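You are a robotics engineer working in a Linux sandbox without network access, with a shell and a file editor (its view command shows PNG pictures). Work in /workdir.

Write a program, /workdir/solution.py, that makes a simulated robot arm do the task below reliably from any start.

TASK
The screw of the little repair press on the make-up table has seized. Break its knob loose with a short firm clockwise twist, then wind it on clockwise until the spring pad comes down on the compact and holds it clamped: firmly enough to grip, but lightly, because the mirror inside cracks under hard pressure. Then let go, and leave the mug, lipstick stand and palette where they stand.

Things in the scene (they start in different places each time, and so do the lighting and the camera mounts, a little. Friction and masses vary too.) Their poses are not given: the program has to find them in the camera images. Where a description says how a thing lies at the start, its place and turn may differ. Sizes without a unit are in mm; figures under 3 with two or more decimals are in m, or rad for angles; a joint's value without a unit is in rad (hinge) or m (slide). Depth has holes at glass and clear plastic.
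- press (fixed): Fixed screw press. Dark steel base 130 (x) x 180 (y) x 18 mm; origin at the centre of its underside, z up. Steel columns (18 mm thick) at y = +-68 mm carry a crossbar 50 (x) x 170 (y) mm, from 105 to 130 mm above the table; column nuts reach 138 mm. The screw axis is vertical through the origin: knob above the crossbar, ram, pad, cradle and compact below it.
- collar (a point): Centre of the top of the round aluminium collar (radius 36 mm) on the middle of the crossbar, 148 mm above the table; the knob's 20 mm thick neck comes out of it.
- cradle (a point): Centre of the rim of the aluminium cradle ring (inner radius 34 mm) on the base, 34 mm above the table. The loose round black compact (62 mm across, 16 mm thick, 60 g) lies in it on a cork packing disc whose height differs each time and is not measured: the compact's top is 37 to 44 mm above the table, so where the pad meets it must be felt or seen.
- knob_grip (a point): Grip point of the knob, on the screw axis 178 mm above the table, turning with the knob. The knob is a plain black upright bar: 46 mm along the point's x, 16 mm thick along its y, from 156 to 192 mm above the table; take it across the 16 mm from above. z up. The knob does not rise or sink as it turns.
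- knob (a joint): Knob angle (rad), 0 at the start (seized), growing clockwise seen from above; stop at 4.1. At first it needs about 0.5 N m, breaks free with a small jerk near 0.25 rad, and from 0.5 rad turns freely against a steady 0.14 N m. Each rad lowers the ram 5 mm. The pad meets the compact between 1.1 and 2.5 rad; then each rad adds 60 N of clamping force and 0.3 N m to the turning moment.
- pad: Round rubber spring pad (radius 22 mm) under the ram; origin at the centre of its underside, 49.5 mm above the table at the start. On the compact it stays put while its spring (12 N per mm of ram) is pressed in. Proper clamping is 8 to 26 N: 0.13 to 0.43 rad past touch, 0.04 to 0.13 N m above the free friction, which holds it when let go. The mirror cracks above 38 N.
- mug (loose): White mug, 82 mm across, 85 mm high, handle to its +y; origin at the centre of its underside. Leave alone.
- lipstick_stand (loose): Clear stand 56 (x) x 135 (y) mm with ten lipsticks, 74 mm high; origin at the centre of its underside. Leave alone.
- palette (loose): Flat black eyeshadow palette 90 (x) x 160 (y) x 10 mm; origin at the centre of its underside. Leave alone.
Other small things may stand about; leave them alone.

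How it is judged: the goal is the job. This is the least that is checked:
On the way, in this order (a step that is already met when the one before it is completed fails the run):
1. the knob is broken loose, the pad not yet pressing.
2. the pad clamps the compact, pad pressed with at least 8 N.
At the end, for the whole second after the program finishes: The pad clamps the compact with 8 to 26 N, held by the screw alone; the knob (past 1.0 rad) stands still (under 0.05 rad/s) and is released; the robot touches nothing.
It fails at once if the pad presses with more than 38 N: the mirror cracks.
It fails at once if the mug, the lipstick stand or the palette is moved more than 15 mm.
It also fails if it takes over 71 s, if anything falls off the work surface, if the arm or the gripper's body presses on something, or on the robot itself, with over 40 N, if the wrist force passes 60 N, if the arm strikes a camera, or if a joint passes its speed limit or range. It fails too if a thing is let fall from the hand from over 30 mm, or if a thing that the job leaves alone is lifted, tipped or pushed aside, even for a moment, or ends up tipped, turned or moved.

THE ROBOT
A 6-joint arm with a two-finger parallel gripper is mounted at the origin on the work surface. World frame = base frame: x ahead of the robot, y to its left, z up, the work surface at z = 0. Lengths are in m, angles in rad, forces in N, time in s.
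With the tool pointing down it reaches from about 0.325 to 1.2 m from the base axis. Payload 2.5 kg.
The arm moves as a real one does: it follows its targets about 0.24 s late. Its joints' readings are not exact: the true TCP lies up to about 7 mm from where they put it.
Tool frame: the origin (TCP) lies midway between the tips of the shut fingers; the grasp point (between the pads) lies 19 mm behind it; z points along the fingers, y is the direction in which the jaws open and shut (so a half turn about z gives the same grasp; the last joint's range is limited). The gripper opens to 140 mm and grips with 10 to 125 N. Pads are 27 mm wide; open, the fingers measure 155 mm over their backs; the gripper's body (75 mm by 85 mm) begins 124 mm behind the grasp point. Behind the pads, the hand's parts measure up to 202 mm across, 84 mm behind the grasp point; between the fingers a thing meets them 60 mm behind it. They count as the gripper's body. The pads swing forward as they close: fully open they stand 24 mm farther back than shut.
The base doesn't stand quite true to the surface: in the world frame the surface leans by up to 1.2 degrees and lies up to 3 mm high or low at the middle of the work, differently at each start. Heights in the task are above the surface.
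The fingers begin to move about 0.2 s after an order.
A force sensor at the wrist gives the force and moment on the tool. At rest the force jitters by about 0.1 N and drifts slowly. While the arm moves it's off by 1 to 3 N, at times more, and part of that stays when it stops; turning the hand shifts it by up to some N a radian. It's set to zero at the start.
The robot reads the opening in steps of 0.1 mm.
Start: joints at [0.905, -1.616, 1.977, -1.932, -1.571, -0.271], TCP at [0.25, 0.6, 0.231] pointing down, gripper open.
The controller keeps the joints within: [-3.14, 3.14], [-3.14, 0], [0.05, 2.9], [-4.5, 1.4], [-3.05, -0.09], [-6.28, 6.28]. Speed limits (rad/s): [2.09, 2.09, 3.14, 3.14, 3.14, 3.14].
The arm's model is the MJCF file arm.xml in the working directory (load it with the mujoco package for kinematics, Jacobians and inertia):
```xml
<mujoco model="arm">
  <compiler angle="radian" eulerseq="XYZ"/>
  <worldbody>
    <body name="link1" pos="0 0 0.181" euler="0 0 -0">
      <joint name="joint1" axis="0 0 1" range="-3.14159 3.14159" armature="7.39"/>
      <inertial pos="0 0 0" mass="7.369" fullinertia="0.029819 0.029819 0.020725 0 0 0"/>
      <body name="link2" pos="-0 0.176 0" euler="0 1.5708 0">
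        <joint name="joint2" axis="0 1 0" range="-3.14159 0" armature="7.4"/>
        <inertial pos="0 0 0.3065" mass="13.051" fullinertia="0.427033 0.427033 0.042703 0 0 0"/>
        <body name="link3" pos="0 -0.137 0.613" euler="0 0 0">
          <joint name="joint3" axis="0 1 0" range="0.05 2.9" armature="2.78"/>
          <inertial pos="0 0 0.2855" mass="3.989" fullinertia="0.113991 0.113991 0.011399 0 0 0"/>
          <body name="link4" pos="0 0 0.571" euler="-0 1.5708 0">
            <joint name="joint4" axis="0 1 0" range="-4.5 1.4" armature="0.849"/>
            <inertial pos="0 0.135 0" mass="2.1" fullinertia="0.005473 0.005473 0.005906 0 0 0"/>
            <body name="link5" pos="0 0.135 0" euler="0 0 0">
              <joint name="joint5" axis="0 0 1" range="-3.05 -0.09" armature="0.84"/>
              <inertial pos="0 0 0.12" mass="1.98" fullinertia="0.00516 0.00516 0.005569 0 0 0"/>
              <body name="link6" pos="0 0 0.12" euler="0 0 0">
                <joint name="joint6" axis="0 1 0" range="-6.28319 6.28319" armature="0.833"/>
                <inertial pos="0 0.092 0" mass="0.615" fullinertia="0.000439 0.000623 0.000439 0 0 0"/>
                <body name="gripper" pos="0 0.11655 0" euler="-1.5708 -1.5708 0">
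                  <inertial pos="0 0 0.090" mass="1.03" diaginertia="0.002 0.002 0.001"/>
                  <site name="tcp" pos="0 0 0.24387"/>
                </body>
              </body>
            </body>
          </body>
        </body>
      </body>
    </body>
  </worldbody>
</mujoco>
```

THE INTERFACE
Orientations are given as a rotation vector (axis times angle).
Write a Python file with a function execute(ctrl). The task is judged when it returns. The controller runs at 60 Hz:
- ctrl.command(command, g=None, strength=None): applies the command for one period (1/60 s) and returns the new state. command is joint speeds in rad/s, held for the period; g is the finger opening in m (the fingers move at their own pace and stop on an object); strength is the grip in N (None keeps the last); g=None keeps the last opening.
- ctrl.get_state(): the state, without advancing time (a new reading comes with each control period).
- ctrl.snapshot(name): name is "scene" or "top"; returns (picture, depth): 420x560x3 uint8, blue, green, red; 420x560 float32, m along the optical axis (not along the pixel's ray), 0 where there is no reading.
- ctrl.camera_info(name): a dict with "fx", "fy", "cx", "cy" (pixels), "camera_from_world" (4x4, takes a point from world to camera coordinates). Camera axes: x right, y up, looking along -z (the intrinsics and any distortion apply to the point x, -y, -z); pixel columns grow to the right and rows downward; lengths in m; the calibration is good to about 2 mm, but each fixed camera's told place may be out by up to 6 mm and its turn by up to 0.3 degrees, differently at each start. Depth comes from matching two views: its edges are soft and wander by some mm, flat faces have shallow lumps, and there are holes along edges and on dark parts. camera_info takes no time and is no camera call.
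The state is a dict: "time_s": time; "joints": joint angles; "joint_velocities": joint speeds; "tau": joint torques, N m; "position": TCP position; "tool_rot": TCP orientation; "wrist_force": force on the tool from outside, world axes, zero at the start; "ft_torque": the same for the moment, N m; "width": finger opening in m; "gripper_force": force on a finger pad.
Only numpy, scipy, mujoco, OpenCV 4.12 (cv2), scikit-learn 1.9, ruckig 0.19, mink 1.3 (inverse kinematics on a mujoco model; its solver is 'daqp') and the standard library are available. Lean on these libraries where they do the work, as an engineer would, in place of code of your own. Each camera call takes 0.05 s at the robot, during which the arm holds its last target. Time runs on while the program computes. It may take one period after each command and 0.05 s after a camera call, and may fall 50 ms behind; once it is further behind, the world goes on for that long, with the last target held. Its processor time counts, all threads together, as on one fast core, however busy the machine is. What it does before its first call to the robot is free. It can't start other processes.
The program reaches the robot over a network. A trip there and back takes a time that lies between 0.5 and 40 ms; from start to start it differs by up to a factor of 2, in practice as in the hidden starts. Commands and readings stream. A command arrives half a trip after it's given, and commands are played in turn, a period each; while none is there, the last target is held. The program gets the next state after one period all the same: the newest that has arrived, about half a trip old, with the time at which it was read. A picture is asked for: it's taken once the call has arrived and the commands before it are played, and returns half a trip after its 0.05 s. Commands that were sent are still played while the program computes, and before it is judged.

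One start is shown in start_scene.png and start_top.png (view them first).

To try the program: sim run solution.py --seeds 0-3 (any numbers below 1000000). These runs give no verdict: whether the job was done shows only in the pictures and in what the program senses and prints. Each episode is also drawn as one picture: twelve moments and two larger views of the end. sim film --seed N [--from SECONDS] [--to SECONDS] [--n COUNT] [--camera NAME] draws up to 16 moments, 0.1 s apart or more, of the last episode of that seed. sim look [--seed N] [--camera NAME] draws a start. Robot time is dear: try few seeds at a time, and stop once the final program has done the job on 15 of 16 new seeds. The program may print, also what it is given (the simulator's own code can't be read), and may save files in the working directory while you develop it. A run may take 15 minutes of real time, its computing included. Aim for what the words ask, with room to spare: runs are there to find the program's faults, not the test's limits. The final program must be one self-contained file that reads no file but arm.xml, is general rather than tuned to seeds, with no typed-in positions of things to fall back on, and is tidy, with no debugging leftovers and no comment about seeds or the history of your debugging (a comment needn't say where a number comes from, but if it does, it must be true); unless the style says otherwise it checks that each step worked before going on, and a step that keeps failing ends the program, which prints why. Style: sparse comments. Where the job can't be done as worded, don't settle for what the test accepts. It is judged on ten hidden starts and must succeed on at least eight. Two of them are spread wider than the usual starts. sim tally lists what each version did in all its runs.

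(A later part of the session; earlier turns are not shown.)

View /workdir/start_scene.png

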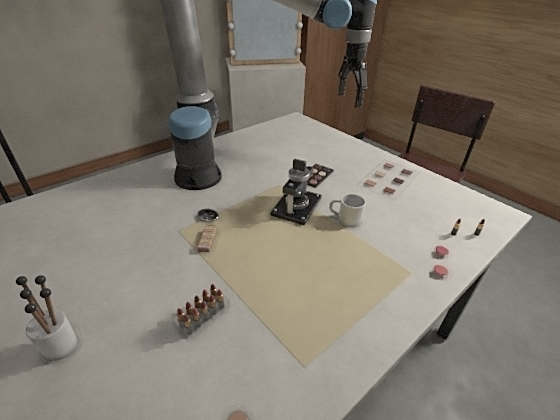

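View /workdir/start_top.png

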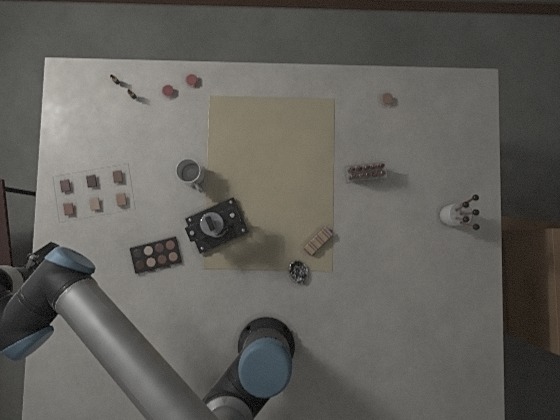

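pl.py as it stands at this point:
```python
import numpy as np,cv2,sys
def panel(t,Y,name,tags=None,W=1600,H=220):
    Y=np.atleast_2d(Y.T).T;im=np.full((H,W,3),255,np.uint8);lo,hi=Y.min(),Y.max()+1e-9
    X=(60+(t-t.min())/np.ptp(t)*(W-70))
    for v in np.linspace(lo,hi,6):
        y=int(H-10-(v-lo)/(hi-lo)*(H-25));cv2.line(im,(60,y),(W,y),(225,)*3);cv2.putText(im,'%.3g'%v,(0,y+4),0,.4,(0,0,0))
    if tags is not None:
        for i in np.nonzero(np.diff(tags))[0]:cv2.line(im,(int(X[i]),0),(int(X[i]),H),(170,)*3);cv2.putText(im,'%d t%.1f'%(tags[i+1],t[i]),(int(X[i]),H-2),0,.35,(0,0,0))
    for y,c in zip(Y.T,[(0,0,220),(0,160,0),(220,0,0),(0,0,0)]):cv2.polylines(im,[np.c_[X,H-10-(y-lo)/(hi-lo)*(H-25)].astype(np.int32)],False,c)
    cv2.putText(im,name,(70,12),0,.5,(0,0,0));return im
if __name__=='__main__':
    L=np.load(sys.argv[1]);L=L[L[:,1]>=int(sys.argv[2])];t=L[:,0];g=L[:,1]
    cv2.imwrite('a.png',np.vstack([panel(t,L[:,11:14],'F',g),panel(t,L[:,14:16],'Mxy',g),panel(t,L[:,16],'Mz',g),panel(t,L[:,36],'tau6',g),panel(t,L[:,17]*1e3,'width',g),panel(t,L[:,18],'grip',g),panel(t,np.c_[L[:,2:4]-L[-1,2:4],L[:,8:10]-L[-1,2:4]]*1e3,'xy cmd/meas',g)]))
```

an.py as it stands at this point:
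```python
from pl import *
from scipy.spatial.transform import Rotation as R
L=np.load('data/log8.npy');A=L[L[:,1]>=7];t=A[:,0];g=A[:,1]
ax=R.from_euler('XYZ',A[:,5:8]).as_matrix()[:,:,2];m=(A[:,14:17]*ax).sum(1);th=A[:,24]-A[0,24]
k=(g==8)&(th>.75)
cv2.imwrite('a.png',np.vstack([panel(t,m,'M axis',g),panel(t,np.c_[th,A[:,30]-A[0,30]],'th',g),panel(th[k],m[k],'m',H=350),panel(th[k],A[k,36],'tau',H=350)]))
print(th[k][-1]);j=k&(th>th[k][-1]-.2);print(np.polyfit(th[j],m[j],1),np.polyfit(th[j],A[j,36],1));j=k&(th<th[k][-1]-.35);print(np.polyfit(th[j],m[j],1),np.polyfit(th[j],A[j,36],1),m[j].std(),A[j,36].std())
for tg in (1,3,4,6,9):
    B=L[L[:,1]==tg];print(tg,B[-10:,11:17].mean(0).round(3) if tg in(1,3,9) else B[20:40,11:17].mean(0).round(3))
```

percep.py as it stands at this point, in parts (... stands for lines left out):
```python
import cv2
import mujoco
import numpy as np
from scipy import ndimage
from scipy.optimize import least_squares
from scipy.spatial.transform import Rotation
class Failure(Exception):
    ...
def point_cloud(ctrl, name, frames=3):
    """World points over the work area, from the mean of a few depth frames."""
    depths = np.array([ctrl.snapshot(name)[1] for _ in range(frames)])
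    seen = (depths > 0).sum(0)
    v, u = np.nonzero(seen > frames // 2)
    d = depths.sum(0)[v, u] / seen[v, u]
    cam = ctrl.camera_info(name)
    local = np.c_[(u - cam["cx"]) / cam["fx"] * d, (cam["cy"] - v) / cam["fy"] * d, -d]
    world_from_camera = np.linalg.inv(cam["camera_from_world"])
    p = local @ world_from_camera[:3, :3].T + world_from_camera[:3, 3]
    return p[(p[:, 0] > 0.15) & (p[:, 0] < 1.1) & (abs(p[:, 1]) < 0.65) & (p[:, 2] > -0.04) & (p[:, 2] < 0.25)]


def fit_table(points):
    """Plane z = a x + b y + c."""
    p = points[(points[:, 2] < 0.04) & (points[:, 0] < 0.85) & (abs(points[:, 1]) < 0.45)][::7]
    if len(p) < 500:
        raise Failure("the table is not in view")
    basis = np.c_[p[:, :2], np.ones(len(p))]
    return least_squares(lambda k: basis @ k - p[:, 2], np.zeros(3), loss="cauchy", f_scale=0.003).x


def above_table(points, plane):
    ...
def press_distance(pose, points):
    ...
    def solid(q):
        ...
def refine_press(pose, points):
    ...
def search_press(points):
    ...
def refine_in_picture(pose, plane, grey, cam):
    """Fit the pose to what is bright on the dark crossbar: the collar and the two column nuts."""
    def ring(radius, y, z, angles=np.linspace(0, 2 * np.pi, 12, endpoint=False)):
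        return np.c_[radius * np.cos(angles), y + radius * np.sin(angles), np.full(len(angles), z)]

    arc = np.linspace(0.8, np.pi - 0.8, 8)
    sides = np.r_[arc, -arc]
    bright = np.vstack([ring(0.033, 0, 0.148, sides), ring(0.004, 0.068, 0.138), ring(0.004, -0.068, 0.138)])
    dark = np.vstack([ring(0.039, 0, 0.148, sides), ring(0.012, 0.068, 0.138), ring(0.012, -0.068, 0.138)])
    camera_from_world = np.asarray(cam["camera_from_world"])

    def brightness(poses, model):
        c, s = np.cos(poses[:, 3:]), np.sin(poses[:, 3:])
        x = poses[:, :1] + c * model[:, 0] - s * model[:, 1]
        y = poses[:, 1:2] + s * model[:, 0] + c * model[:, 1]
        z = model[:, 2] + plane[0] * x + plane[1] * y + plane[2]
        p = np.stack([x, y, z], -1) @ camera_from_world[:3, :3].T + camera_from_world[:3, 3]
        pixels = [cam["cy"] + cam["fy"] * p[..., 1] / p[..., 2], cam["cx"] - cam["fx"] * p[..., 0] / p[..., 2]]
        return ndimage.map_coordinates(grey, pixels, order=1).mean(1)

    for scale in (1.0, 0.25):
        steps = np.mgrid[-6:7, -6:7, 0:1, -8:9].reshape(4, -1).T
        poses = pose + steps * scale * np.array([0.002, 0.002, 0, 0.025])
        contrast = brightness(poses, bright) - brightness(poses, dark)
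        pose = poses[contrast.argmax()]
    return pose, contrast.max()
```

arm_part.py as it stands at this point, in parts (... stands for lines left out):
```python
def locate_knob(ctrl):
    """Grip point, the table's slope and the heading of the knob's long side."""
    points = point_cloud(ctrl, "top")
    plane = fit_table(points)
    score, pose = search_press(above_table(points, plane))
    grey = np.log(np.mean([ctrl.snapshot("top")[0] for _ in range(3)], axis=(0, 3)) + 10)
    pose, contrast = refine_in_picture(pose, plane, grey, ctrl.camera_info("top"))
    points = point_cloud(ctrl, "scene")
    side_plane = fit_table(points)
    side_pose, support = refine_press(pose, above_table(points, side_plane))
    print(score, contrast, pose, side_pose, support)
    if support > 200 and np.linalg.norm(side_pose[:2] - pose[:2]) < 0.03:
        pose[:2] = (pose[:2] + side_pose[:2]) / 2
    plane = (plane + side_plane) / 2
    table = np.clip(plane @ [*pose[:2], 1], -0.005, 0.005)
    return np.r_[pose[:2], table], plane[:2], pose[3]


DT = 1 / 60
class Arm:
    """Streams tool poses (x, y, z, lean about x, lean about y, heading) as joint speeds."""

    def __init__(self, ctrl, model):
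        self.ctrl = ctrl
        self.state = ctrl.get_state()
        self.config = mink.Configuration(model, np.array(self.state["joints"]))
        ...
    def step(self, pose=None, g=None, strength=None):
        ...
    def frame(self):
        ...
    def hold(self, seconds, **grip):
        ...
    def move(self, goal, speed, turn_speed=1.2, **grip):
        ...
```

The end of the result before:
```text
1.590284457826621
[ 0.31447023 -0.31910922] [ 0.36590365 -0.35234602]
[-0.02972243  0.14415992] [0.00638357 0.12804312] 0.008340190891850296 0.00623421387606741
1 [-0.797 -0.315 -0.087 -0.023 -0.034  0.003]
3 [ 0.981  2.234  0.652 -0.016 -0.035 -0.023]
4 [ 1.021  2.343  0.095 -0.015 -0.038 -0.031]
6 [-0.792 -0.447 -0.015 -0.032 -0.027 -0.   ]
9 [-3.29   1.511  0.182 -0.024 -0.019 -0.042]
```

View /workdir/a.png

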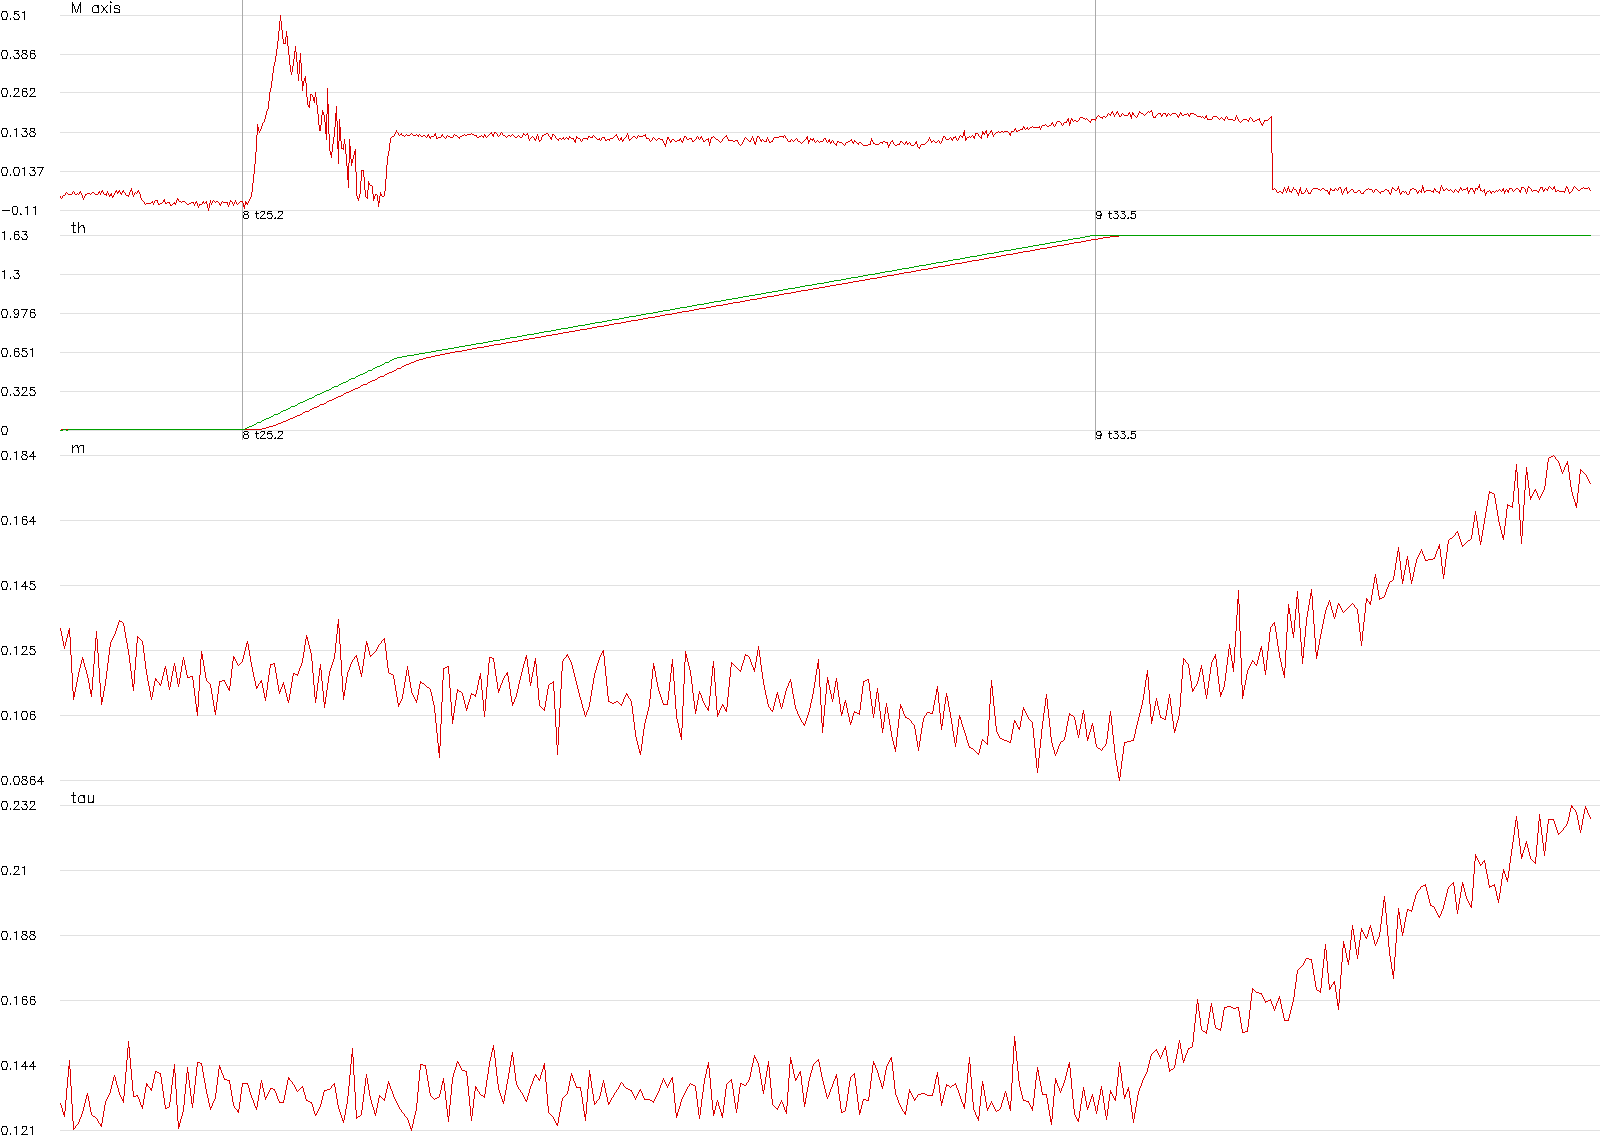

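```bash
cd /workdir; cat > solution.py <<'E'
"""Free the seized screw of the repair press and wind it on until it clamps the compact lightly."""
import cv2
import mink
import mujoco
import numpy as np
import ruckig
from scipy import ndimage
from scipy.optimize import least_squares
from scipy.spatial.transform import Rotation

DT = 1 / 60
POINT_DOWN = np.diag([1.0, -1.0, -1.0])
SENSOR_LEVER = 0.34  # wrist sensor to pads, roughly

KNOB_LENGTH, KNOB_THICKNESS = 0.046, 0.016
GRIP_HEIGHT = 0.165  # of the fingertips above the table
TRAVEL_HEIGHT = 0.28
OPENING = 0.10

BREAK_ANGLE, BREAK_SPEED = 0.6, 0.5
WIND_SPEED = 0.15
FREE_FROM, EARLIEST_TOUCH, LAST_ANGLE = 0.75, 0.95, 2.95
PAST_TOUCH = 0.28  # middle of the proper 0.13 to 0.43 rad
CLAMP_PER_RAD = 60.0


class Failure(Exception):
    pass


def point_cloud(ctrl, name, frames=3):
    """World points over the work area, from the mean of a few depth frames."""
    depths = np.array([ctrl.snapshot(name)[1] for _ in range(frames)])
    seen = (depths > 0).sum(0)
    v, u = np.nonzero(seen > frames // 2)
    d = depths.sum(0)[v, u] / seen[v, u]
    cam = ctrl.camera_info(name)
    local = np.c_[(u - cam["cx"]) / cam["fx"] * d, (cam["cy"] - v) / cam["fy"] * d, -d]
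    world_from_camera = np.linalg.inv(cam["camera_from_world"])
    p = local @ world_from_camera[:3, :3].T + world_from_camera[:3, 3]
    return p[np.all((p > [0.15, -0.65, -0.04]) & (p < [1.1, 0.65, 0.25]), axis=1)]


def fit_table(points):
    """Plane z = a x + b y + c."""
    p = points[(points[:, 2] < 0.04) & (points[:, 0] < 0.85) & (abs(points[:, 1]) < 0.45)][::7]
    if len(p) < 500:
        raise Failure("the table is not in view")
    basis = np.c_[p[:, :2], np.ones(len(p))]
    return least_squares(lambda k: basis @ k - p[:, 2], np.zeros(3), loss="cauchy", f_scale=0.003).x


def above_table(points, plane):
    return np.c_[points[:, :2], points[:, 2] - points[:, :2] @ plane[:2] - plane[2]]


def search_press(points):
    """Coarse pose (x, y, z, yaw): match the outline of crossbar and collar to the map of tall points."""
    cell = 0.004
    tall = points[(points[:, 2] > 0.11) & (points[:, 2] < 0.205)]
    origin = points[:, :2].min(0) - 0.12
    grid = np.zeros(((points[:, :2].max(0) + 0.12 - origin) / cell).astype(int), np.float32)
    grid[tuple(np.round((tall[:, :2] - origin) / cell).astype(int).T)] = 1
    x, y = np.mgrid[-26:27, -26:27] * cell
    best_score, best_pose = 0.4, None
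    for yaw in np.arange(0, np.pi, np.pi / 24):
        along, across = x * np.cos(yaw) + y * np.sin(yaw), y * np.cos(yaw) - x * np.sin(yaw)
        shape = ((abs(along) < 0.025) & (abs(across) < 0.085)) | (np.hypot(x, y) < 0.036)
        rim = ndimage.binary_dilation(shape, iterations=4) & ~shape
        score = cv2.filter2D(grid, -1, (shape / shape.sum() - rim / rim.sum()).astype(np.float32))
        index = np.unravel_index(score.argmax(), score.shape)
        if score[index] > best_score:
            best_score, best_pose = score[index], np.r_[origin + np.array(index) * cell, 0, yaw]
    if best_pose is None:
        raise Failure("no press found in the top camera's depth")
    return best_pose


def refine_in_picture(pose, plane, grey, cam):
    """Fit the pose to what is bright on the dark crossbar: the collar and the two column nuts."""
    def ring(radius, y, z, angles):
        return np.c_[radius * np.cos(angles), y + radius * np.sin(angles), np.full(len(angles), z)]

    def outline(collar_radius, nut_radius):
        arc, circle = np.linspace(0.8, np.pi - 0.8, 8), np.arange(12) * np.pi / 6
        nuts = [ring(nut_radius, y, 0.138, circle) for y in (-0.068, 0.068)]
        return np.vstack([ring(collar_radius, 0, 0.148, np.r_[arc, -arc]), *nuts])

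    def brightness(poses, model):
        c, s = np.cos(poses[:, 3:]), np.sin(poses[:, 3:])
        x = poses[:, :1] + c * model[:, 0] - s * model[:, 1]
        y = poses[:, 1:2] + s * model[:, 0] + c * model[:, 1]
        z = model[:, 2] + plane[0] * x + plane[1] * y + plane[2]
        p = np.stack([x, y, z, np.ones_like(z)], -1) @ np.transpose(cam["camera_from_world"])
        pixels = [cam["cy"] + cam["fy"] * p[..., 1] / p[..., 2], cam["cx"] - cam["fx"] * p[..., 0] / p[..., 2]]
        return ndimage.map_coordinates(grey, pixels, order=1).mean(1)

    steps = np.mgrid[-8:9, -8:9, 0:1, -10:11].reshape(4, -1).T * [0.002, 0.002, 0, 0.025]
    for scale in (1.0, 0.2):
        poses = pose + scale * steps
        contrast = brightness(poses, outline(0.033, 0.004)) - brightness(poses, outline(0.039, 0.012))
        pose = poses[contrast.argmax()]
    if contrast.max() < 0.25:
        raise Failure("the collar and column nuts do not show in the top picture")
    return pose


def press_distance(pose, points):
    """Signed distance of points from the crossbar, collar and knob."""
    def solid(q):
        return np.linalg.norm(np.maximum(q, 0), axis=1) + np.minimum(q.max(1), 0)

    p = Rotation.from_euler("z", -pose[3]).apply(points - pose[:3])
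    crossbar = solid(abs(p - [0, 0, 0.1175]) - [0.025, 0.085, 0.0125])
    collar = solid(np.c_[np.hypot(p[:, 0], p[:, 1]) - 0.036, abs(p[:, 2] - 0.139) - 0.009])
    knob = solid(abs(p - [0, 0, 0.174]) - [KNOB_LENGTH / 2, KNOB_THICKNESS / 2, 0.018])
    return np.min([crossbar, collar, knob], axis=0)


def refine_in_depth(pose, points):
    """The pose that fits the points best, or the given one if they show too little of the press."""
    near = points[(np.linalg.norm(points[:, :2] - pose[:2], axis=1) < 0.105) & (points[:, 2] > 0.108)]
    if len(near) < 200:
        return pose
    fit = least_squares(press_distance, pose, args=(near,), loss="cauchy", f_scale=0.004,
                        x_scale=[1, 1, 1, 15], max_nfev=30)
    good = (abs(fit.fun) < 0.005).sum() > 200 and np.linalg.norm(fit.x[:2] - pose[:2]) < 0.03
    return fit.x if good else pose


def locate_knob(ctrl):
    """Tool pose for taking the knob, which starts square to the crossbar."""
    points = point_cloud(ctrl, "top")
    top_plane = fit_table(points)
    top = search_press(above_table(points, top_plane))
    grey = np.log(np.mean([ctrl.snapshot("top")[0] for _ in range(3)], axis=(0, 3)) + 10)
    top = refine_in_picture(top, top_plane, grey, ctrl.camera_info("top"))
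    points = point_cloud(ctrl, "scene")
    side_plane = fit_table(points)
    side = refine_in_depth(top, above_table(points, side_plane))
    x, y = (top[:2] + side[:2]) / 2
    a, b, c = (top_plane + side_plane) / 2
    # The cameras' height error can exceed the table's true offset.
    table = np.clip(a * x + b * y + c, -0.004, 0.004)
    return np.array([x, y, table + GRIP_HEIGHT, b, -a, top[3]])


class Arm:
    """Streams tool poses (x, y, z, lean about x, lean about y, heading) as joint speeds."""

    def __init__(self, ctrl, model):
        self.ctrl = ctrl
        self.state = ctrl.get_state()
        self.config = mink.Configuration(model, np.array(self.state["joints"]))
        self.task = mink.FrameTask("tcp", "site", position_cost=1.0, orientation_cost=1.0)
        tcp = self.config.get_transform_frame_to_world("tcp", "site")
        upright = Rotation.from_matrix(tcp.rotation().as_matrix() @ POINT_DOWN)
        self.pose = np.r_[tcp.translation(), upright.as_euler("XYZ")]
        self.bias = np.zeros(6)

    def frame(self):
        """Columns: along the pads, along the jaws' travel, up the tool's axis."""
        return Rotation.from_euler("XYZ", self.pose[3:]).as_matrix()

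    def wrench(self):
        return np.r_[self.state["wrist_force"], self.state["ft_torque"]] - self.bias

    def side_force(self):
        """Sideways force on the pads, taken from the moment, which drifts less than the force."""
        return np.cross(self.frame()[:, 2], self.wrench()[3:]) / SENSOR_LEVER

    def twist(self):
        """Moment with which the knob resists a clockwise turn."""
        return self.wrench()[3:] @ self.frame()[:, 2]

    def step(self, g=None, strength=None):
        rotation = mink.SO3.from_matrix(self.frame() @ POINT_DOWN)
        self.task.set_target(mink.SE3.from_rotation_and_translation(rotation, self.pose[:3]))
        speed = mink.solve_ik(self.config, [self.task], DT, "daqp", damping=1e-8)
        speed /= max(1.0, abs(speed).max() / 1.8)
        self.config.integrate_inplace(speed, DT)
        self.state = self.ctrl.command(speed, g=g, strength=strength)

    def yield_step(self, turn_speed=0.0, **grip):
        """Turn clockwise while giving way to sideways force, to stay on the screw's axis."""
        self.pose[:3] += np.clip(1e-4 * self.side_force(), -0.003, 0.003) * DT
        self.pose[5] -= turn_speed * DT
        self.step(**grip)
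        if np.linalg.norm(self.wrench()[:3]) > 45 or abs(self.twist()) > 1.5:
            raise Failure("the load on the wrist is too high")

    def hold(self, seconds, **grip):
        """Stand still; returns the mean wrench."""
        wrenches = []
        for _ in range(round(seconds / DT)):
            self.step(**grip)
            wrenches.append(self.wrench())
        return np.mean(wrenches, axis=0)

    def settle_and_tare(self, **grip):
        self.hold(0.55, **grip)
        self.bias = self.bias + self.hold(0.2)

    def move(self, goal, speed, force_limit=np.inf, **grip):
        plan, trajectory = ruckig.InputParameter(6), ruckig.Trajectory(6)
        plan.current_position, plan.target_position = list(self.pose), list(goal)
        limit = np.repeat([speed, 1.2], 3)
        plan.max_velocity, plan.max_acceleration, plan.max_jerk = list(limit), list(3 * limit), list(15 * limit)
        ruckig.Ruckig(6).calculate(plan, trajectory)
        for t in np.arange(DT, trajectory.duration + DT, DT):
            self.pose = np.array(trajectory.at_time(min(t, trajectory.duration))[0])
            self.step(**grip)
            if np.linalg.norm(self.wrench()[:3]) > force_limit:
                raise Failure("the hand met something on its way")

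    def shift(self, offset=(0, 0, 0), turn=0.0):
        self.move(self.pose + np.r_[offset, 0, 0, turn], 0.06, force_limit=20)

    def rise(self):
        self.move(at_height(self.pose, TRAVEL_HEIGHT), 0.2)


def at_height(pose, z):
    return np.r_[pose[:2], z, pose[3:]]


def approach(arm, grip_pose):
    grip_pose[5] += np.pi * np.round((arm.pose[5] - grip_pose[5]) / np.pi)
    arm.rise()
    arm.move(at_height(grip_pose, TRAVEL_HEIGHT), 0.35, g=OPENING, strength=10)
    arm.move(at_height(grip_pose, grip_pose[2] + 0.04), 0.15)
    arm.settle_and_tare()
    arm.move(grip_pose, 0.03, force_limit=12)


def feel_offset(arm, size):
    """Close until a pad touches; the opening then tells how far the knob is off the hand's centre."""
    opening = size + 0.052
    arm.settle_and_tare(g=opening, strength=10)
    jaw_axis = arm.frame()[:, 1]
    while abs(arm.side_force() @ jaw_axis) < 1.0 and arm.state["gripper_force"] < 2.0:
        if arm.state["width"] < size - 0.003 or opening < size - 0.015:
            raise Failure("the fingers closed without meeting the knob")
        opening -= 0.012 * DT
        arm.step(g=opening)
    gap = arm.state["width"] - size
    push = 0.0
    for _ in range(30):
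        push += arm.side_force() @ jaw_axis
        arm.step(g=OPENING)
    return np.sign(push) * max(gap, 0) / 2 * jaw_axis


def take_knob(arm):
    """Centre the hand on the screw's axis by touch in both directions, then grip."""
    across = feel_offset(arm, KNOB_THICKNESS)
    arm.shift(across, turn=np.pi / 2)
    along = feel_offset(arm, KNOB_LENGTH)
    arm.shift(along, turn=-np.pi / 2)
    print(f"centred by {1e3 * np.linalg.norm(across):.1f} mm across, {1e3 * np.linalg.norm(along):.1f} mm along")
    opening = KNOB_THICKNESS + 0.01
    arm.settle_and_tare(g=opening)
    for g in np.linspace(opening, 0, 90):
        arm.yield_step(g=g)
    width = arm.state["width"]
    if abs(width - KNOB_THICKNESS) > 0.003:
        raise Failure(f"the grip is {1e3 * width:.1f} mm wide, which is not the knob")
    for strength in np.r_[np.linspace(10, 60, 30), np.full(30, 60.0)]:
        arm.yield_step(strength=strength)


def find_and_take_knob(arm, attempts=2):
    lookout = arm.pose.copy()
    for remaining in reversed(range(attempts)):
        try:
            approach(arm, locate_knob(arm.ctrl))
            take_knob(arm)
            return
        except Failure as reason:
            if not remaining:
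                raise
            print(f"trying again: {reason}")
            let_go(arm)
            arm.move(at_height(lookout, TRAVEL_HEIGHT), 0.35)
            arm.hold(0.4)


def check_grip(arm):
    if abs(arm.state["width"] - KNOB_THICKNESS) > 0.005 or arm.state["gripper_force"] < 20:
        raise Failure("the knob slipped in the fingers")


def break_loose(arm, zero):
    twists = []
    while arm.state["joints"][5] - zero < FREE_FROM:
        ordered = arm.config.q[5] - zero
        if ordered > FREE_FROM + 0.2:
            raise Failure("the wrist does not follow: the knob is stuck")
        arm.yield_step(BREAK_SPEED if ordered < BREAK_ANGLE else WIND_SPEED)
        twists.append(arm.twist())
    check_grip(arm)
    peak, free = max(twists), np.mean(twists[-20:])
    if not 0.03 < free < 0.6 * peak:
        raise Failure(f"the knob did not come free (peak {peak:.2f} N m, now {free:.2f} N m)")
    print(f"broken loose at {peak:.2f} N m, turning against {free:.2f} N m")


def fit_touch(angles, moments):
    """Fit a line with one bend; returns the angle of the bend and the slope gained there."""
    bends = np.arange(max(EARLIEST_TOUCH, angles[-1] - 0.5), angles[-1] - 0.04, 0.005)
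    if not len(bends):
        return angles[-1], 0.0
    line = np.linalg.qr(np.c_[np.ones_like(angles), angles])[0]
    ramps = np.maximum(angles[:, None] - bends, 0)
    ramps -= line @ (line.T @ ramps)
    norms = np.linalg.norm(ramps, axis=0)
    match = moments @ ramps / norms
    best = match.argmax()
    return bends[best], match[best] / norms[best]


def wind_to_clamp(arm, zero):
    """Wind steadily to a set angle past the point where the moment starts to climb."""
    angles, moments = [], []
    while True:
        for _ in range(3):
            arm.yield_step(WIND_SPEED)
            angles.append(arm.state["joints"][5] - zero)
            # At a steady speed the last joint's torque is a second reading of the same moment.
            moments.append((arm.twist() + arm.state["tau"][5]) / 2)
        check_grip(arm)
        recent = np.array(angles) > angles[-1] - 0.9
        touch, slope = fit_touch(np.array(angles)[recent], np.array(moments)[recent])
        ordered = arm.config.q[5] - zero
        if slope > 0.15 and ordered >= touch + PAST_TOUCH:
            break
        if ordered > LAST_ANGLE:
            raise Failure("the pad was not felt to meet the compact")
    for _ in range(30):
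        arm.yield_step()
    past = arm.state["joints"][5] - zero - touch
    print(f"touch at {touch:.2f} rad, then {slope:.2f} N m/rad; "
          f"stopped {past:.2f} rad past it: about {CLAMP_PER_RAD * past:.0f} N")
    if not 0.13 < past < 0.43:
        raise Failure("the clamping force is outside its range")


def let_go(arm):
    arm.hold(0.9, g=OPENING)
    if arm.state["width"] < OPENING - 0.02:
        raise Failure("the fingers did not open")
    arm.rise()
    arm.hold(0.4)


def execute(ctrl):
    model = mujoco.MjModel.from_xml_path("arm.xml")
    arm = Arm(ctrl, model)
    try:
        try:
            find_and_take_knob(arm)
            zero = arm.state["joints"][5]
            break_loose(arm, zero)
            wind_to_clamp(arm, zero)
        finally:
            let_go(arm)
    except Failure as reason:
        print(f"stopped: {reason}")
    else:
        print("done: compact clamped, knob released")
E
cat > devtail.py <<'E'

_log=[];_tag=[0];_step=Arm.step
def _s(self,g=None,strength=None):
    _step(self,g,strength);s=self.state
    _log.append(np.r_[s['time_s'],_tag[0],self.pose,s['position'],s['wrist_force'],s['ft_torque'],s['width'],s['gripper_force'],s['joints'],self.config.q,s['tau'],self.twist()])
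Arm.step=_s
def _wrap(n,k):
    f=globals()[n]
    def w(*a):
        _tag[0]=k;return f(*a)
    globals()[n]=w
for k,n in enumerate(['approach','take_knob','break_loose','wind_to_clamp','let_go']):_wrap(n,k+1)
_ex=execute
def execute(ctrl):
    model = mujoco.MjModel.from_xml_path("arm.xml");arm=Arm(ctrl,model)
    try:
        find_and_take_knob(arm);zero=arm.state['joints'][5];break_loose(arm,zero);wind_to_clamp(arm,zero)
        _tag[0]=6;arm.hold(4,g=.05);arm.hold(.6,g=.02,strength=10);arm.hold(.8,g=0);arm.hold(.5,strength=60);_tag[0]=7
        for _ in range(120):arm.yield_step(.04)
        let_go(arm)
    finally:
        n='data/L%d.npy'%int(abs(arm.pose[0])*1e4);print(n);np.save(n,np.array(_log))
E
cat solution.py devtail.py > dev.py; sim run dev.py --seeds 0,2,3 || sim run dev.py --seeds 2-4
```

```text
seed 0: ran (45.98 s, 0.17 s of it while the program computed)
  peaks (forces smoothed over 0.04 s; joint_speed as a share of its limit): {'wrist_N': 11.53, 'joint_speed': 0.51}
  printed:
    centred by 6.7 mm across, 6.0 mm along
    broken loose at 0.57 N m, turning against 0.15 N m
    touch at 1.64 rad, then 0.34 N m/rad; stopped 0.28 rad past it: about 17 N
    data/L6008.npy
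seed 2: ran (50.07 s, 0.24 s of it while the program computed)
  peaks (forces smoothed over 0.04 s; joint_speed as a share of its limit): {'wrist_N': 11.46, 'joint_speed': 0.47}
  printed:
    centred by 7.9 mm across, 6.7 mm along
    broken loose at 0.51 N m, turning against 0.12 N m
    touch at 2.23 rad, then 0.35 N m/rad; stopped 0.28 rad past it: about 17 N
    data/L4302.npy
seed 3: ran (48.75 s, 0.19 s of it while the program computed)
  peaks (forces smoothed over 0.04 s; joint_speed as a share of its limit): {'wrist_N': 9.67, 'joint_speed': 0.4}
  printed:
    centred by 4.6 mm across, 0.9 mm along
    broken loose at 0.50 N m, turning against 0.14 N m
    touch at 1.82 rad, then 0.35 N m/rad; stopped 0.28 rad past it: about 17 N
    data/L5549.npy
seed 0 drawn, picture: /workdir/pics/film_12_0.png
seed 2 drawn, picture: /workdir/pics/film_12_2.png
seed 3 drawn, picture: /workdir/pics/film_12_3.png
3 run
```

```bash
cd /workdir; cat > an.py <<'E'
from pl import *
import glob
P=[]
for f in sorted(glob.glob('data/L*.npy')):
    L=np.load(f);A=L[L[:,1]>=4];th=A[:,24]-L[L[:,1]==3][0,24]
    P.append(panel(A[:,0],np.c_[A[:,37],np.clip(A[:,36],-.05,.35)],f+' twist(red) tau6(green)',A[:,1],H=300))
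    w=A[A[:,1]==4];r=A[A[:,1]==7]
    print(f,'tau end of wind',w[-50:-30,36].mean().round(3),'after regrip',r[50:70,36].mean().round(3),r[-20:,36].mean().round(3))
B=L[L[:,1]>=2];P+=[panel(B[:,0],B[:,11:14],'F',B[:,1]),panel(B[:,0],B[:,14:16],'Mxy',B[:,1]),panel(B[:,0],B[:,17],'w',B[:,1])]
cv2.imwrite('a.png',np.vstack(P))
E
python an.py; sim film --seed 2 --from 22 --to 42 --n 4 --camera scene
```

View /workdir/a.png

View /workdir/pics/film_12_2.png

```text
data/L4302.npy tau end of wind 0.211 after regrip 0.242 0.253
data/L5549.npy tau end of wind 0.21 after regrip 0.242 0.255
data/L6008.npy tau end of wind 0.21 after regrip 0.244 0.256
picture: /workdir/pics/part_0_2.png
```

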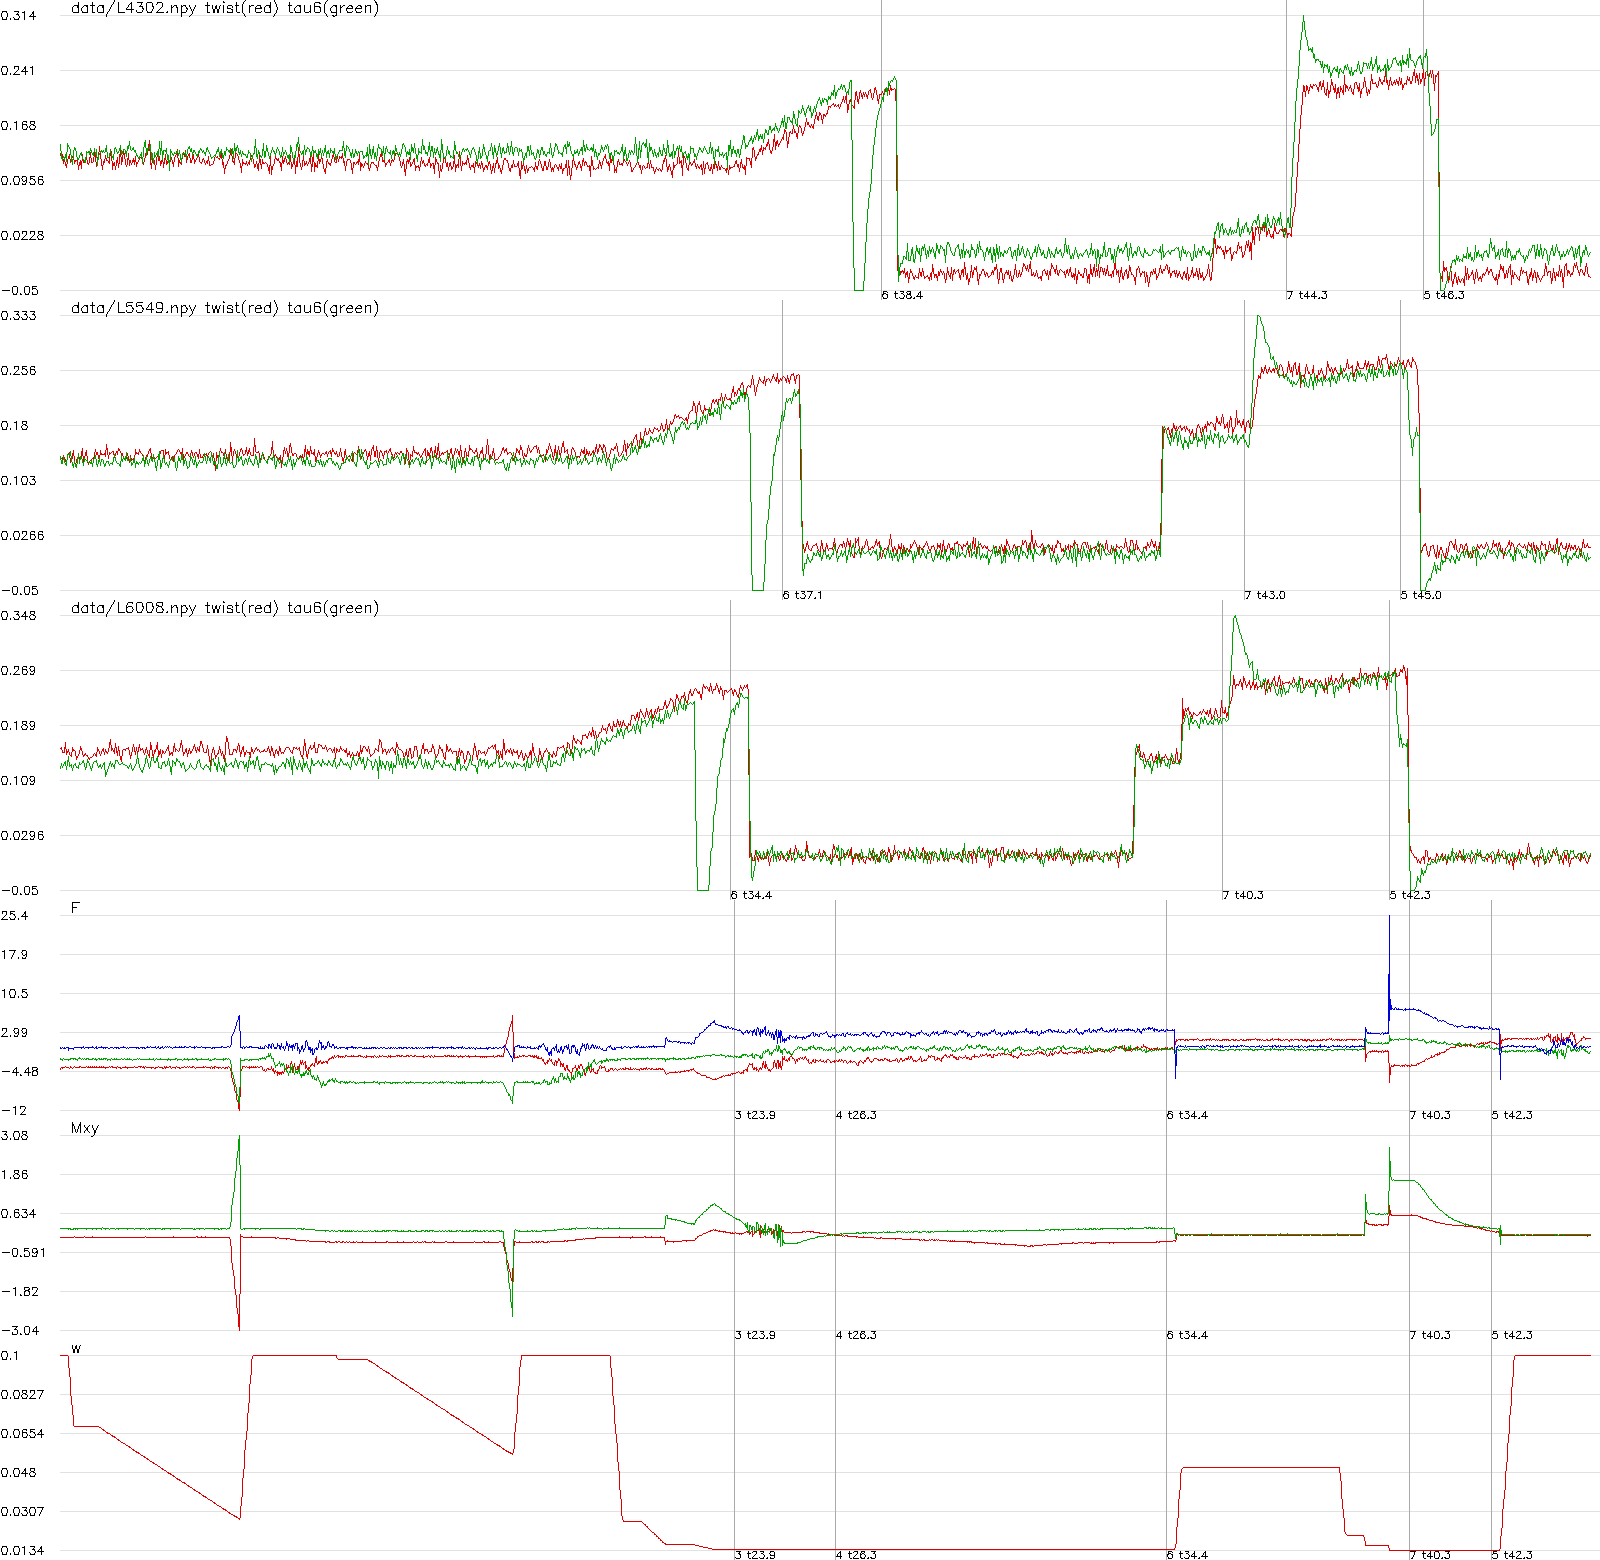

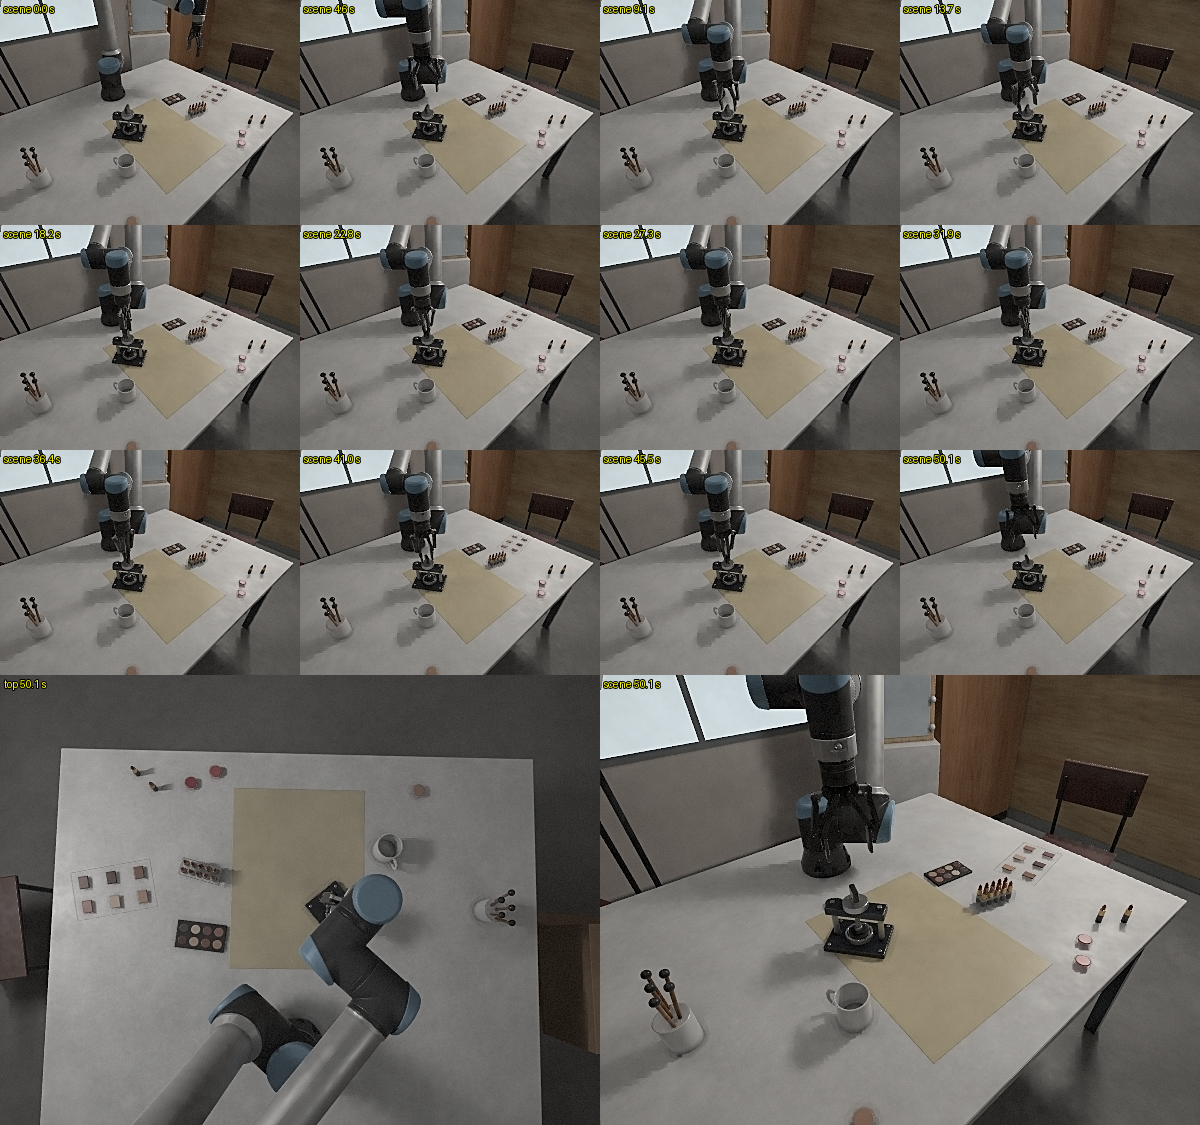

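```bash
cd /workdir; sim run solution.py --seeds 100-107 | grep -v drawn
```

```text
seed 100: ran (37.68 s, 0.17 s of it while the program computed)
  peaks (forces smoothed over 0.04 s; joint_speed as a share of its limit): {'wrist_N': 10.55, 'joint_speed': 0.48}
  printed:
    centred by 2.5 mm across, 3.6 mm along
    broken loose at 0.56 N m, turning against 0.14 N m
    touch at 1.38 rad, then 0.35 N m/rad; stopped 0.28 rad past it: about 17 N
    done: compact clamped, knob released
seed 101: ran (36.35 s, 0.17 s of it while the program computed)
  peaks (forces smoothed over 0.04 s; joint_speed as a share of its limit): {'wrist_N': 8.01, 'joint_speed': 0.38}
  printed:
    centred by 9.4 mm across, 0.0 mm along
    broken loose at 0.55 N m, turning against 0.19 N m
    touch at 1.26 rad, then 0.36 N m/rad; stopped 0.28 rad past it: about 17 N
    done: compact clamped, knob released
seed 102: ran (36.13 s, 0.17 s of it while the program computed)
  peaks (forces smoothed over 0.04 s; joint_speed as a share of its limit): {'wrist_N': 8.9, 'joint_speed': 0.39}
  printed:
    centred by 7.7 mm across, 0.7 mm along
    broken loose at 0.53 N m, turning against 0.14 N m
    touch at 1.24 rad, then 0.35 N m/rad; stopped 0.29 rad past it: about 17 N
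    done: compact clamped, knob released
seed 103: ran (41.88 s, 0.18 s of it while the program computed)
  peaks (forces smoothed over 0.04 s; joint_speed as a share of its limit): {'wrist_N': 19.65, 'joint_speed': 0.49}
  printed:
    centred by 9.4 mm across, 1.2 mm along
    broken loose at 0.49 N m, turning against 0.13 N m
    touch at 2.07 rad, then 0.35 N m/rad; stopped 0.28 rad past it: about 17 N
    done: compact clamped, knob released
seed 104: ran (36.11 s, 0.23 s of it while the program computed)
  peaks (forces smoothed over 0.04 s; joint_speed as a share of its limit): {'wrist_N': 9.14, 'joint_speed': 0.38}
  printed:
    centred by 10.6 mm across, 5.5 mm along
    broken loose at 0.48 N m, turning against 0.14 N m
    touch at 1.47 rad, then 0.36 N m/rad; stopped 0.28 rad past it: about 17 N
    done: compact clamped, knob released
seed 105: ran (35.61 s, 0.21 s of it while the program computed)
  peaks (forces smoothed over 0.04 s; joint_speed as a share of its limit): {'wrist_N': 9.72, 'joint_speed': 0.38}
  printed:
    centred by 9.1 mm across, 1.0 mm along
    broken loose at 0.52 N m, turning against 0.17 N m
    touch at 1.25 rad, then 0.37 N m/rad; stopped 0.28 rad past it: about 17 N
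    done: compact clamped, knob released
seed 106: ran (42.38 s, 0.15 s of it while the program computed)
  peaks (forces smoothed over 0.04 s; joint_speed as a share of its limit): {'wrist_N': 16.99, 'joint_speed': 0.42}
  printed:
    centred by 3.6 mm across, 0.8 mm along
    broken loose at 0.50 N m, turning against 0.14 N m
    touch at 2.03 rad, then 0.36 N m/rad; stopped 0.28 rad past it: about 17 N
    done: compact clamped, knob released
seed 107: ran (41.57 s, 0.23 s of it while the program computed)
  peaks (forces smoothed over 0.04 s; joint_speed as a share of its limit): {'wrist_N': 22.59, 'joint_speed': 0.39}
  printed:
    centred by 1.6 mm across, 1.1 mm along
    broken loose at 0.52 N m, turning against 0.14 N m
    touch at 1.90 rad, then 0.37 N m/rad; stopped 0.28 rad past it: about 17 N
    done: compact clamped, knob released
8 run
```

```bash
cd /workdir; sim run solution.py --seeds 108-115; sim tally
```

```text
seed 108: ran (40.18 s, 0.23 s of it while the program computed)
  peaks (forces smoothed over 0.04 s; joint_speed as a share of its limit): {'wrist_N': 9.0, 'joint_speed': 0.38}
  printed:
    centred by 5.8 mm across, 3.0 mm along
    broken loose at 0.54 N m, turning against 0.14 N m
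    touch at 1.82 rad, then 0.36 N m/rad; stopped 0.29 rad past it: about 17 N
    done: compact clamped, knob released
seed 109: ran (42.57 s, 0.25 s of it while the program computed)
  peaks (forces smoothed over 0.04 s; joint_speed as a share of its limit): {'wrist_N': 11.1, 'joint_speed': 0.51}
  printed:
    centred by 3.8 mm across, 7.8 mm along
    broken loose at 0.50 N m, turning against 0.12 N m
    touch at 2.28 rad, then 0.37 N m/rad; stopped 0.28 rad past it: about 17 N
    done: compact clamped, knob released
seed 110: ran (42.98 s, 0.16 s of it while the program computed)
  peaks (forces smoothed over 0.04 s; joint_speed as a share of its limit): {'wrist_N': 8.35, 'joint_speed': 0.38}
  printed:
    centred by 6.3 mm across, 8.1 mm along
    broken loose at 0.50 N m, turning against 0.11 N m
    touch at 2.39 rad, then 0.35 N m/rad; stopped 0.28 rad past it: about 17 N
    done: compact clamped, knob released
seed 111: ran (37.93 s, 0.23 s of it while the program computed)
  peaks (forces smoothed over 0.04 s; joint_speed as a share of its limit): {'wrist_N': 17.26, 'joint_speed': 0.44}
  printed:
    centred by 2.8 mm across, 1.7 mm along
    broken loose at 0.49 N m, turning against 0.14 N m
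    touch at 1.37 rad, then 0.36 N m/rad; stopped 0.29 rad past it: about 17 N
    done: compact clamped, knob released
seed 112: ran (36.03 s, 0.17 s of it while the program computed)
  peaks (forces smoothed over 0.04 s; joint_speed as a share of its limit): {'wrist_N': 12.2, 'joint_speed': 0.38}
  printed:
    centred by 8.1 mm across, 3.4 mm along
    broken loose at 0.51 N m, turning against 0.14 N m
    touch at 1.33 rad, then 0.36 N m/rad; stopped 0.29 rad past it: about 17 N
    done: compact clamped, knob released
seed 113: ran (39.63 s, 0.23 s of it while the program computed)
  peaks (forces smoothed over 0.04 s; joint_speed as a share of its limit): {'wrist_N': 20.38, 'joint_speed': 0.39}
  printed:
    centred by 6.1 mm across, 2.4 mm along
    broken loose at 0.49 N m, turning against 0.17 N m
    touch at 1.78 rad, then 0.34 N m/rad; stopped 0.28 rad past it: about 17 N
    done: compact clamped, knob released
seed 114: ran (40.78 s, 0.16 s of it while the program computed)
  peaks (forces smoothed over 0.04 s; joint_speed as a share of its limit): {'wrist_N': 9.83, 'joint_speed': 0.41}
  printed:
    centred by 5.9 mm across, 0.5 mm along
    broken loose at 0.49 N m, turning against 0.16 N m
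    touch at 1.89 rad, then 0.33 N m/rad; stopped 0.28 rad past it: about 17 N
    done: compact clamped, knob released
seed 115: ran (39.38 s, 0.16 s of it while the program computed)
  peaks (forces smoothed over 0.04 s; joint_speed as a share of its limit): {'wrist_N': 9.31, 'joint_speed': 0.4}
  printed:
    centred by 2.4 mm across, 0.1 mm along
    broken loose at 0.49 N m, turning against 0.16 N m
    touch at 1.61 rad, then 0.35 N m/rad; stopped 0.29 rad past it: about 17 N
    done: compact clamped, knob released
seed 108 drawn, picture: /workdir/pics/film_28_108.png
seed 109 drawn, picture: /workdir/pics/film_28_109.png
seed 110 drawn, picture: /workdir/pics/film_28_110.png
seed 111 drawn, picture: /workdir/pics/film_28_111.png
seed 112 drawn, picture: /workdir/pics/film_28_112.png
seed 113 drawn, picture: /workdir/pics/film_28_113.png
seed 114 drawn, picture: /workdir/pics/film_28_114.png
seed 115 drawn, picture: /workdir/pics/film_28_115.png
8 run
version 1, probe.py: 8 runs, on seeds 0-7; peak wrist force 0 N, highest fall 0 mm, largest shift of a thing to be left alone 0 mm
version 2, e1.py: 1 runs, on seeds 1; peak wrist force 36 N, highest fall 0 mm, largest shift of a thing to be left alone 0 mm
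version 3, dev.py: 3 runs, on seeds 0,2-3; peak wrist force 12 N, highest fall 0 mm, largest shift of a thing to be left alone 0 mm
version 4, solution.py as it stands: 16 runs, on seeds 100-115; peak wrist force 23 N, highest fall 0 mm, largest shift of a thing to be left alone 0 mm
```

View /workdir/pics/film_28_113.png

```bash
cd /workdir; rm -rf probe.py v.py t.py percep.py arm_part.py exp.py e1.py pl.py an.py dev.py devtail.py a.png b.png c.png data __pycache__; ls
```

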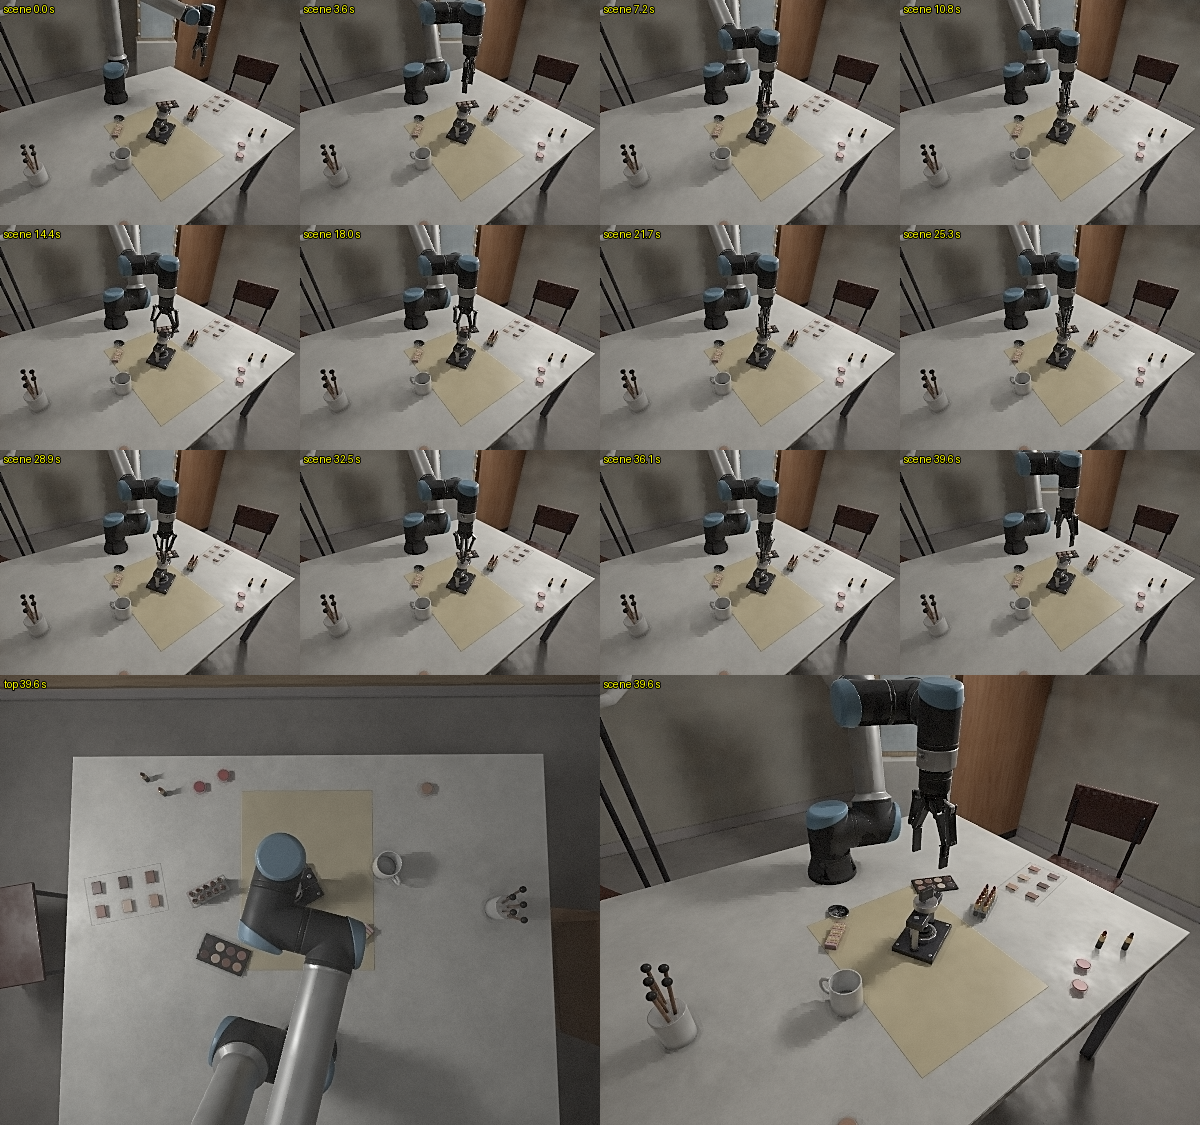

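```text
arm.xml
pics
solution.py
start_scene.png
start_top.png
```

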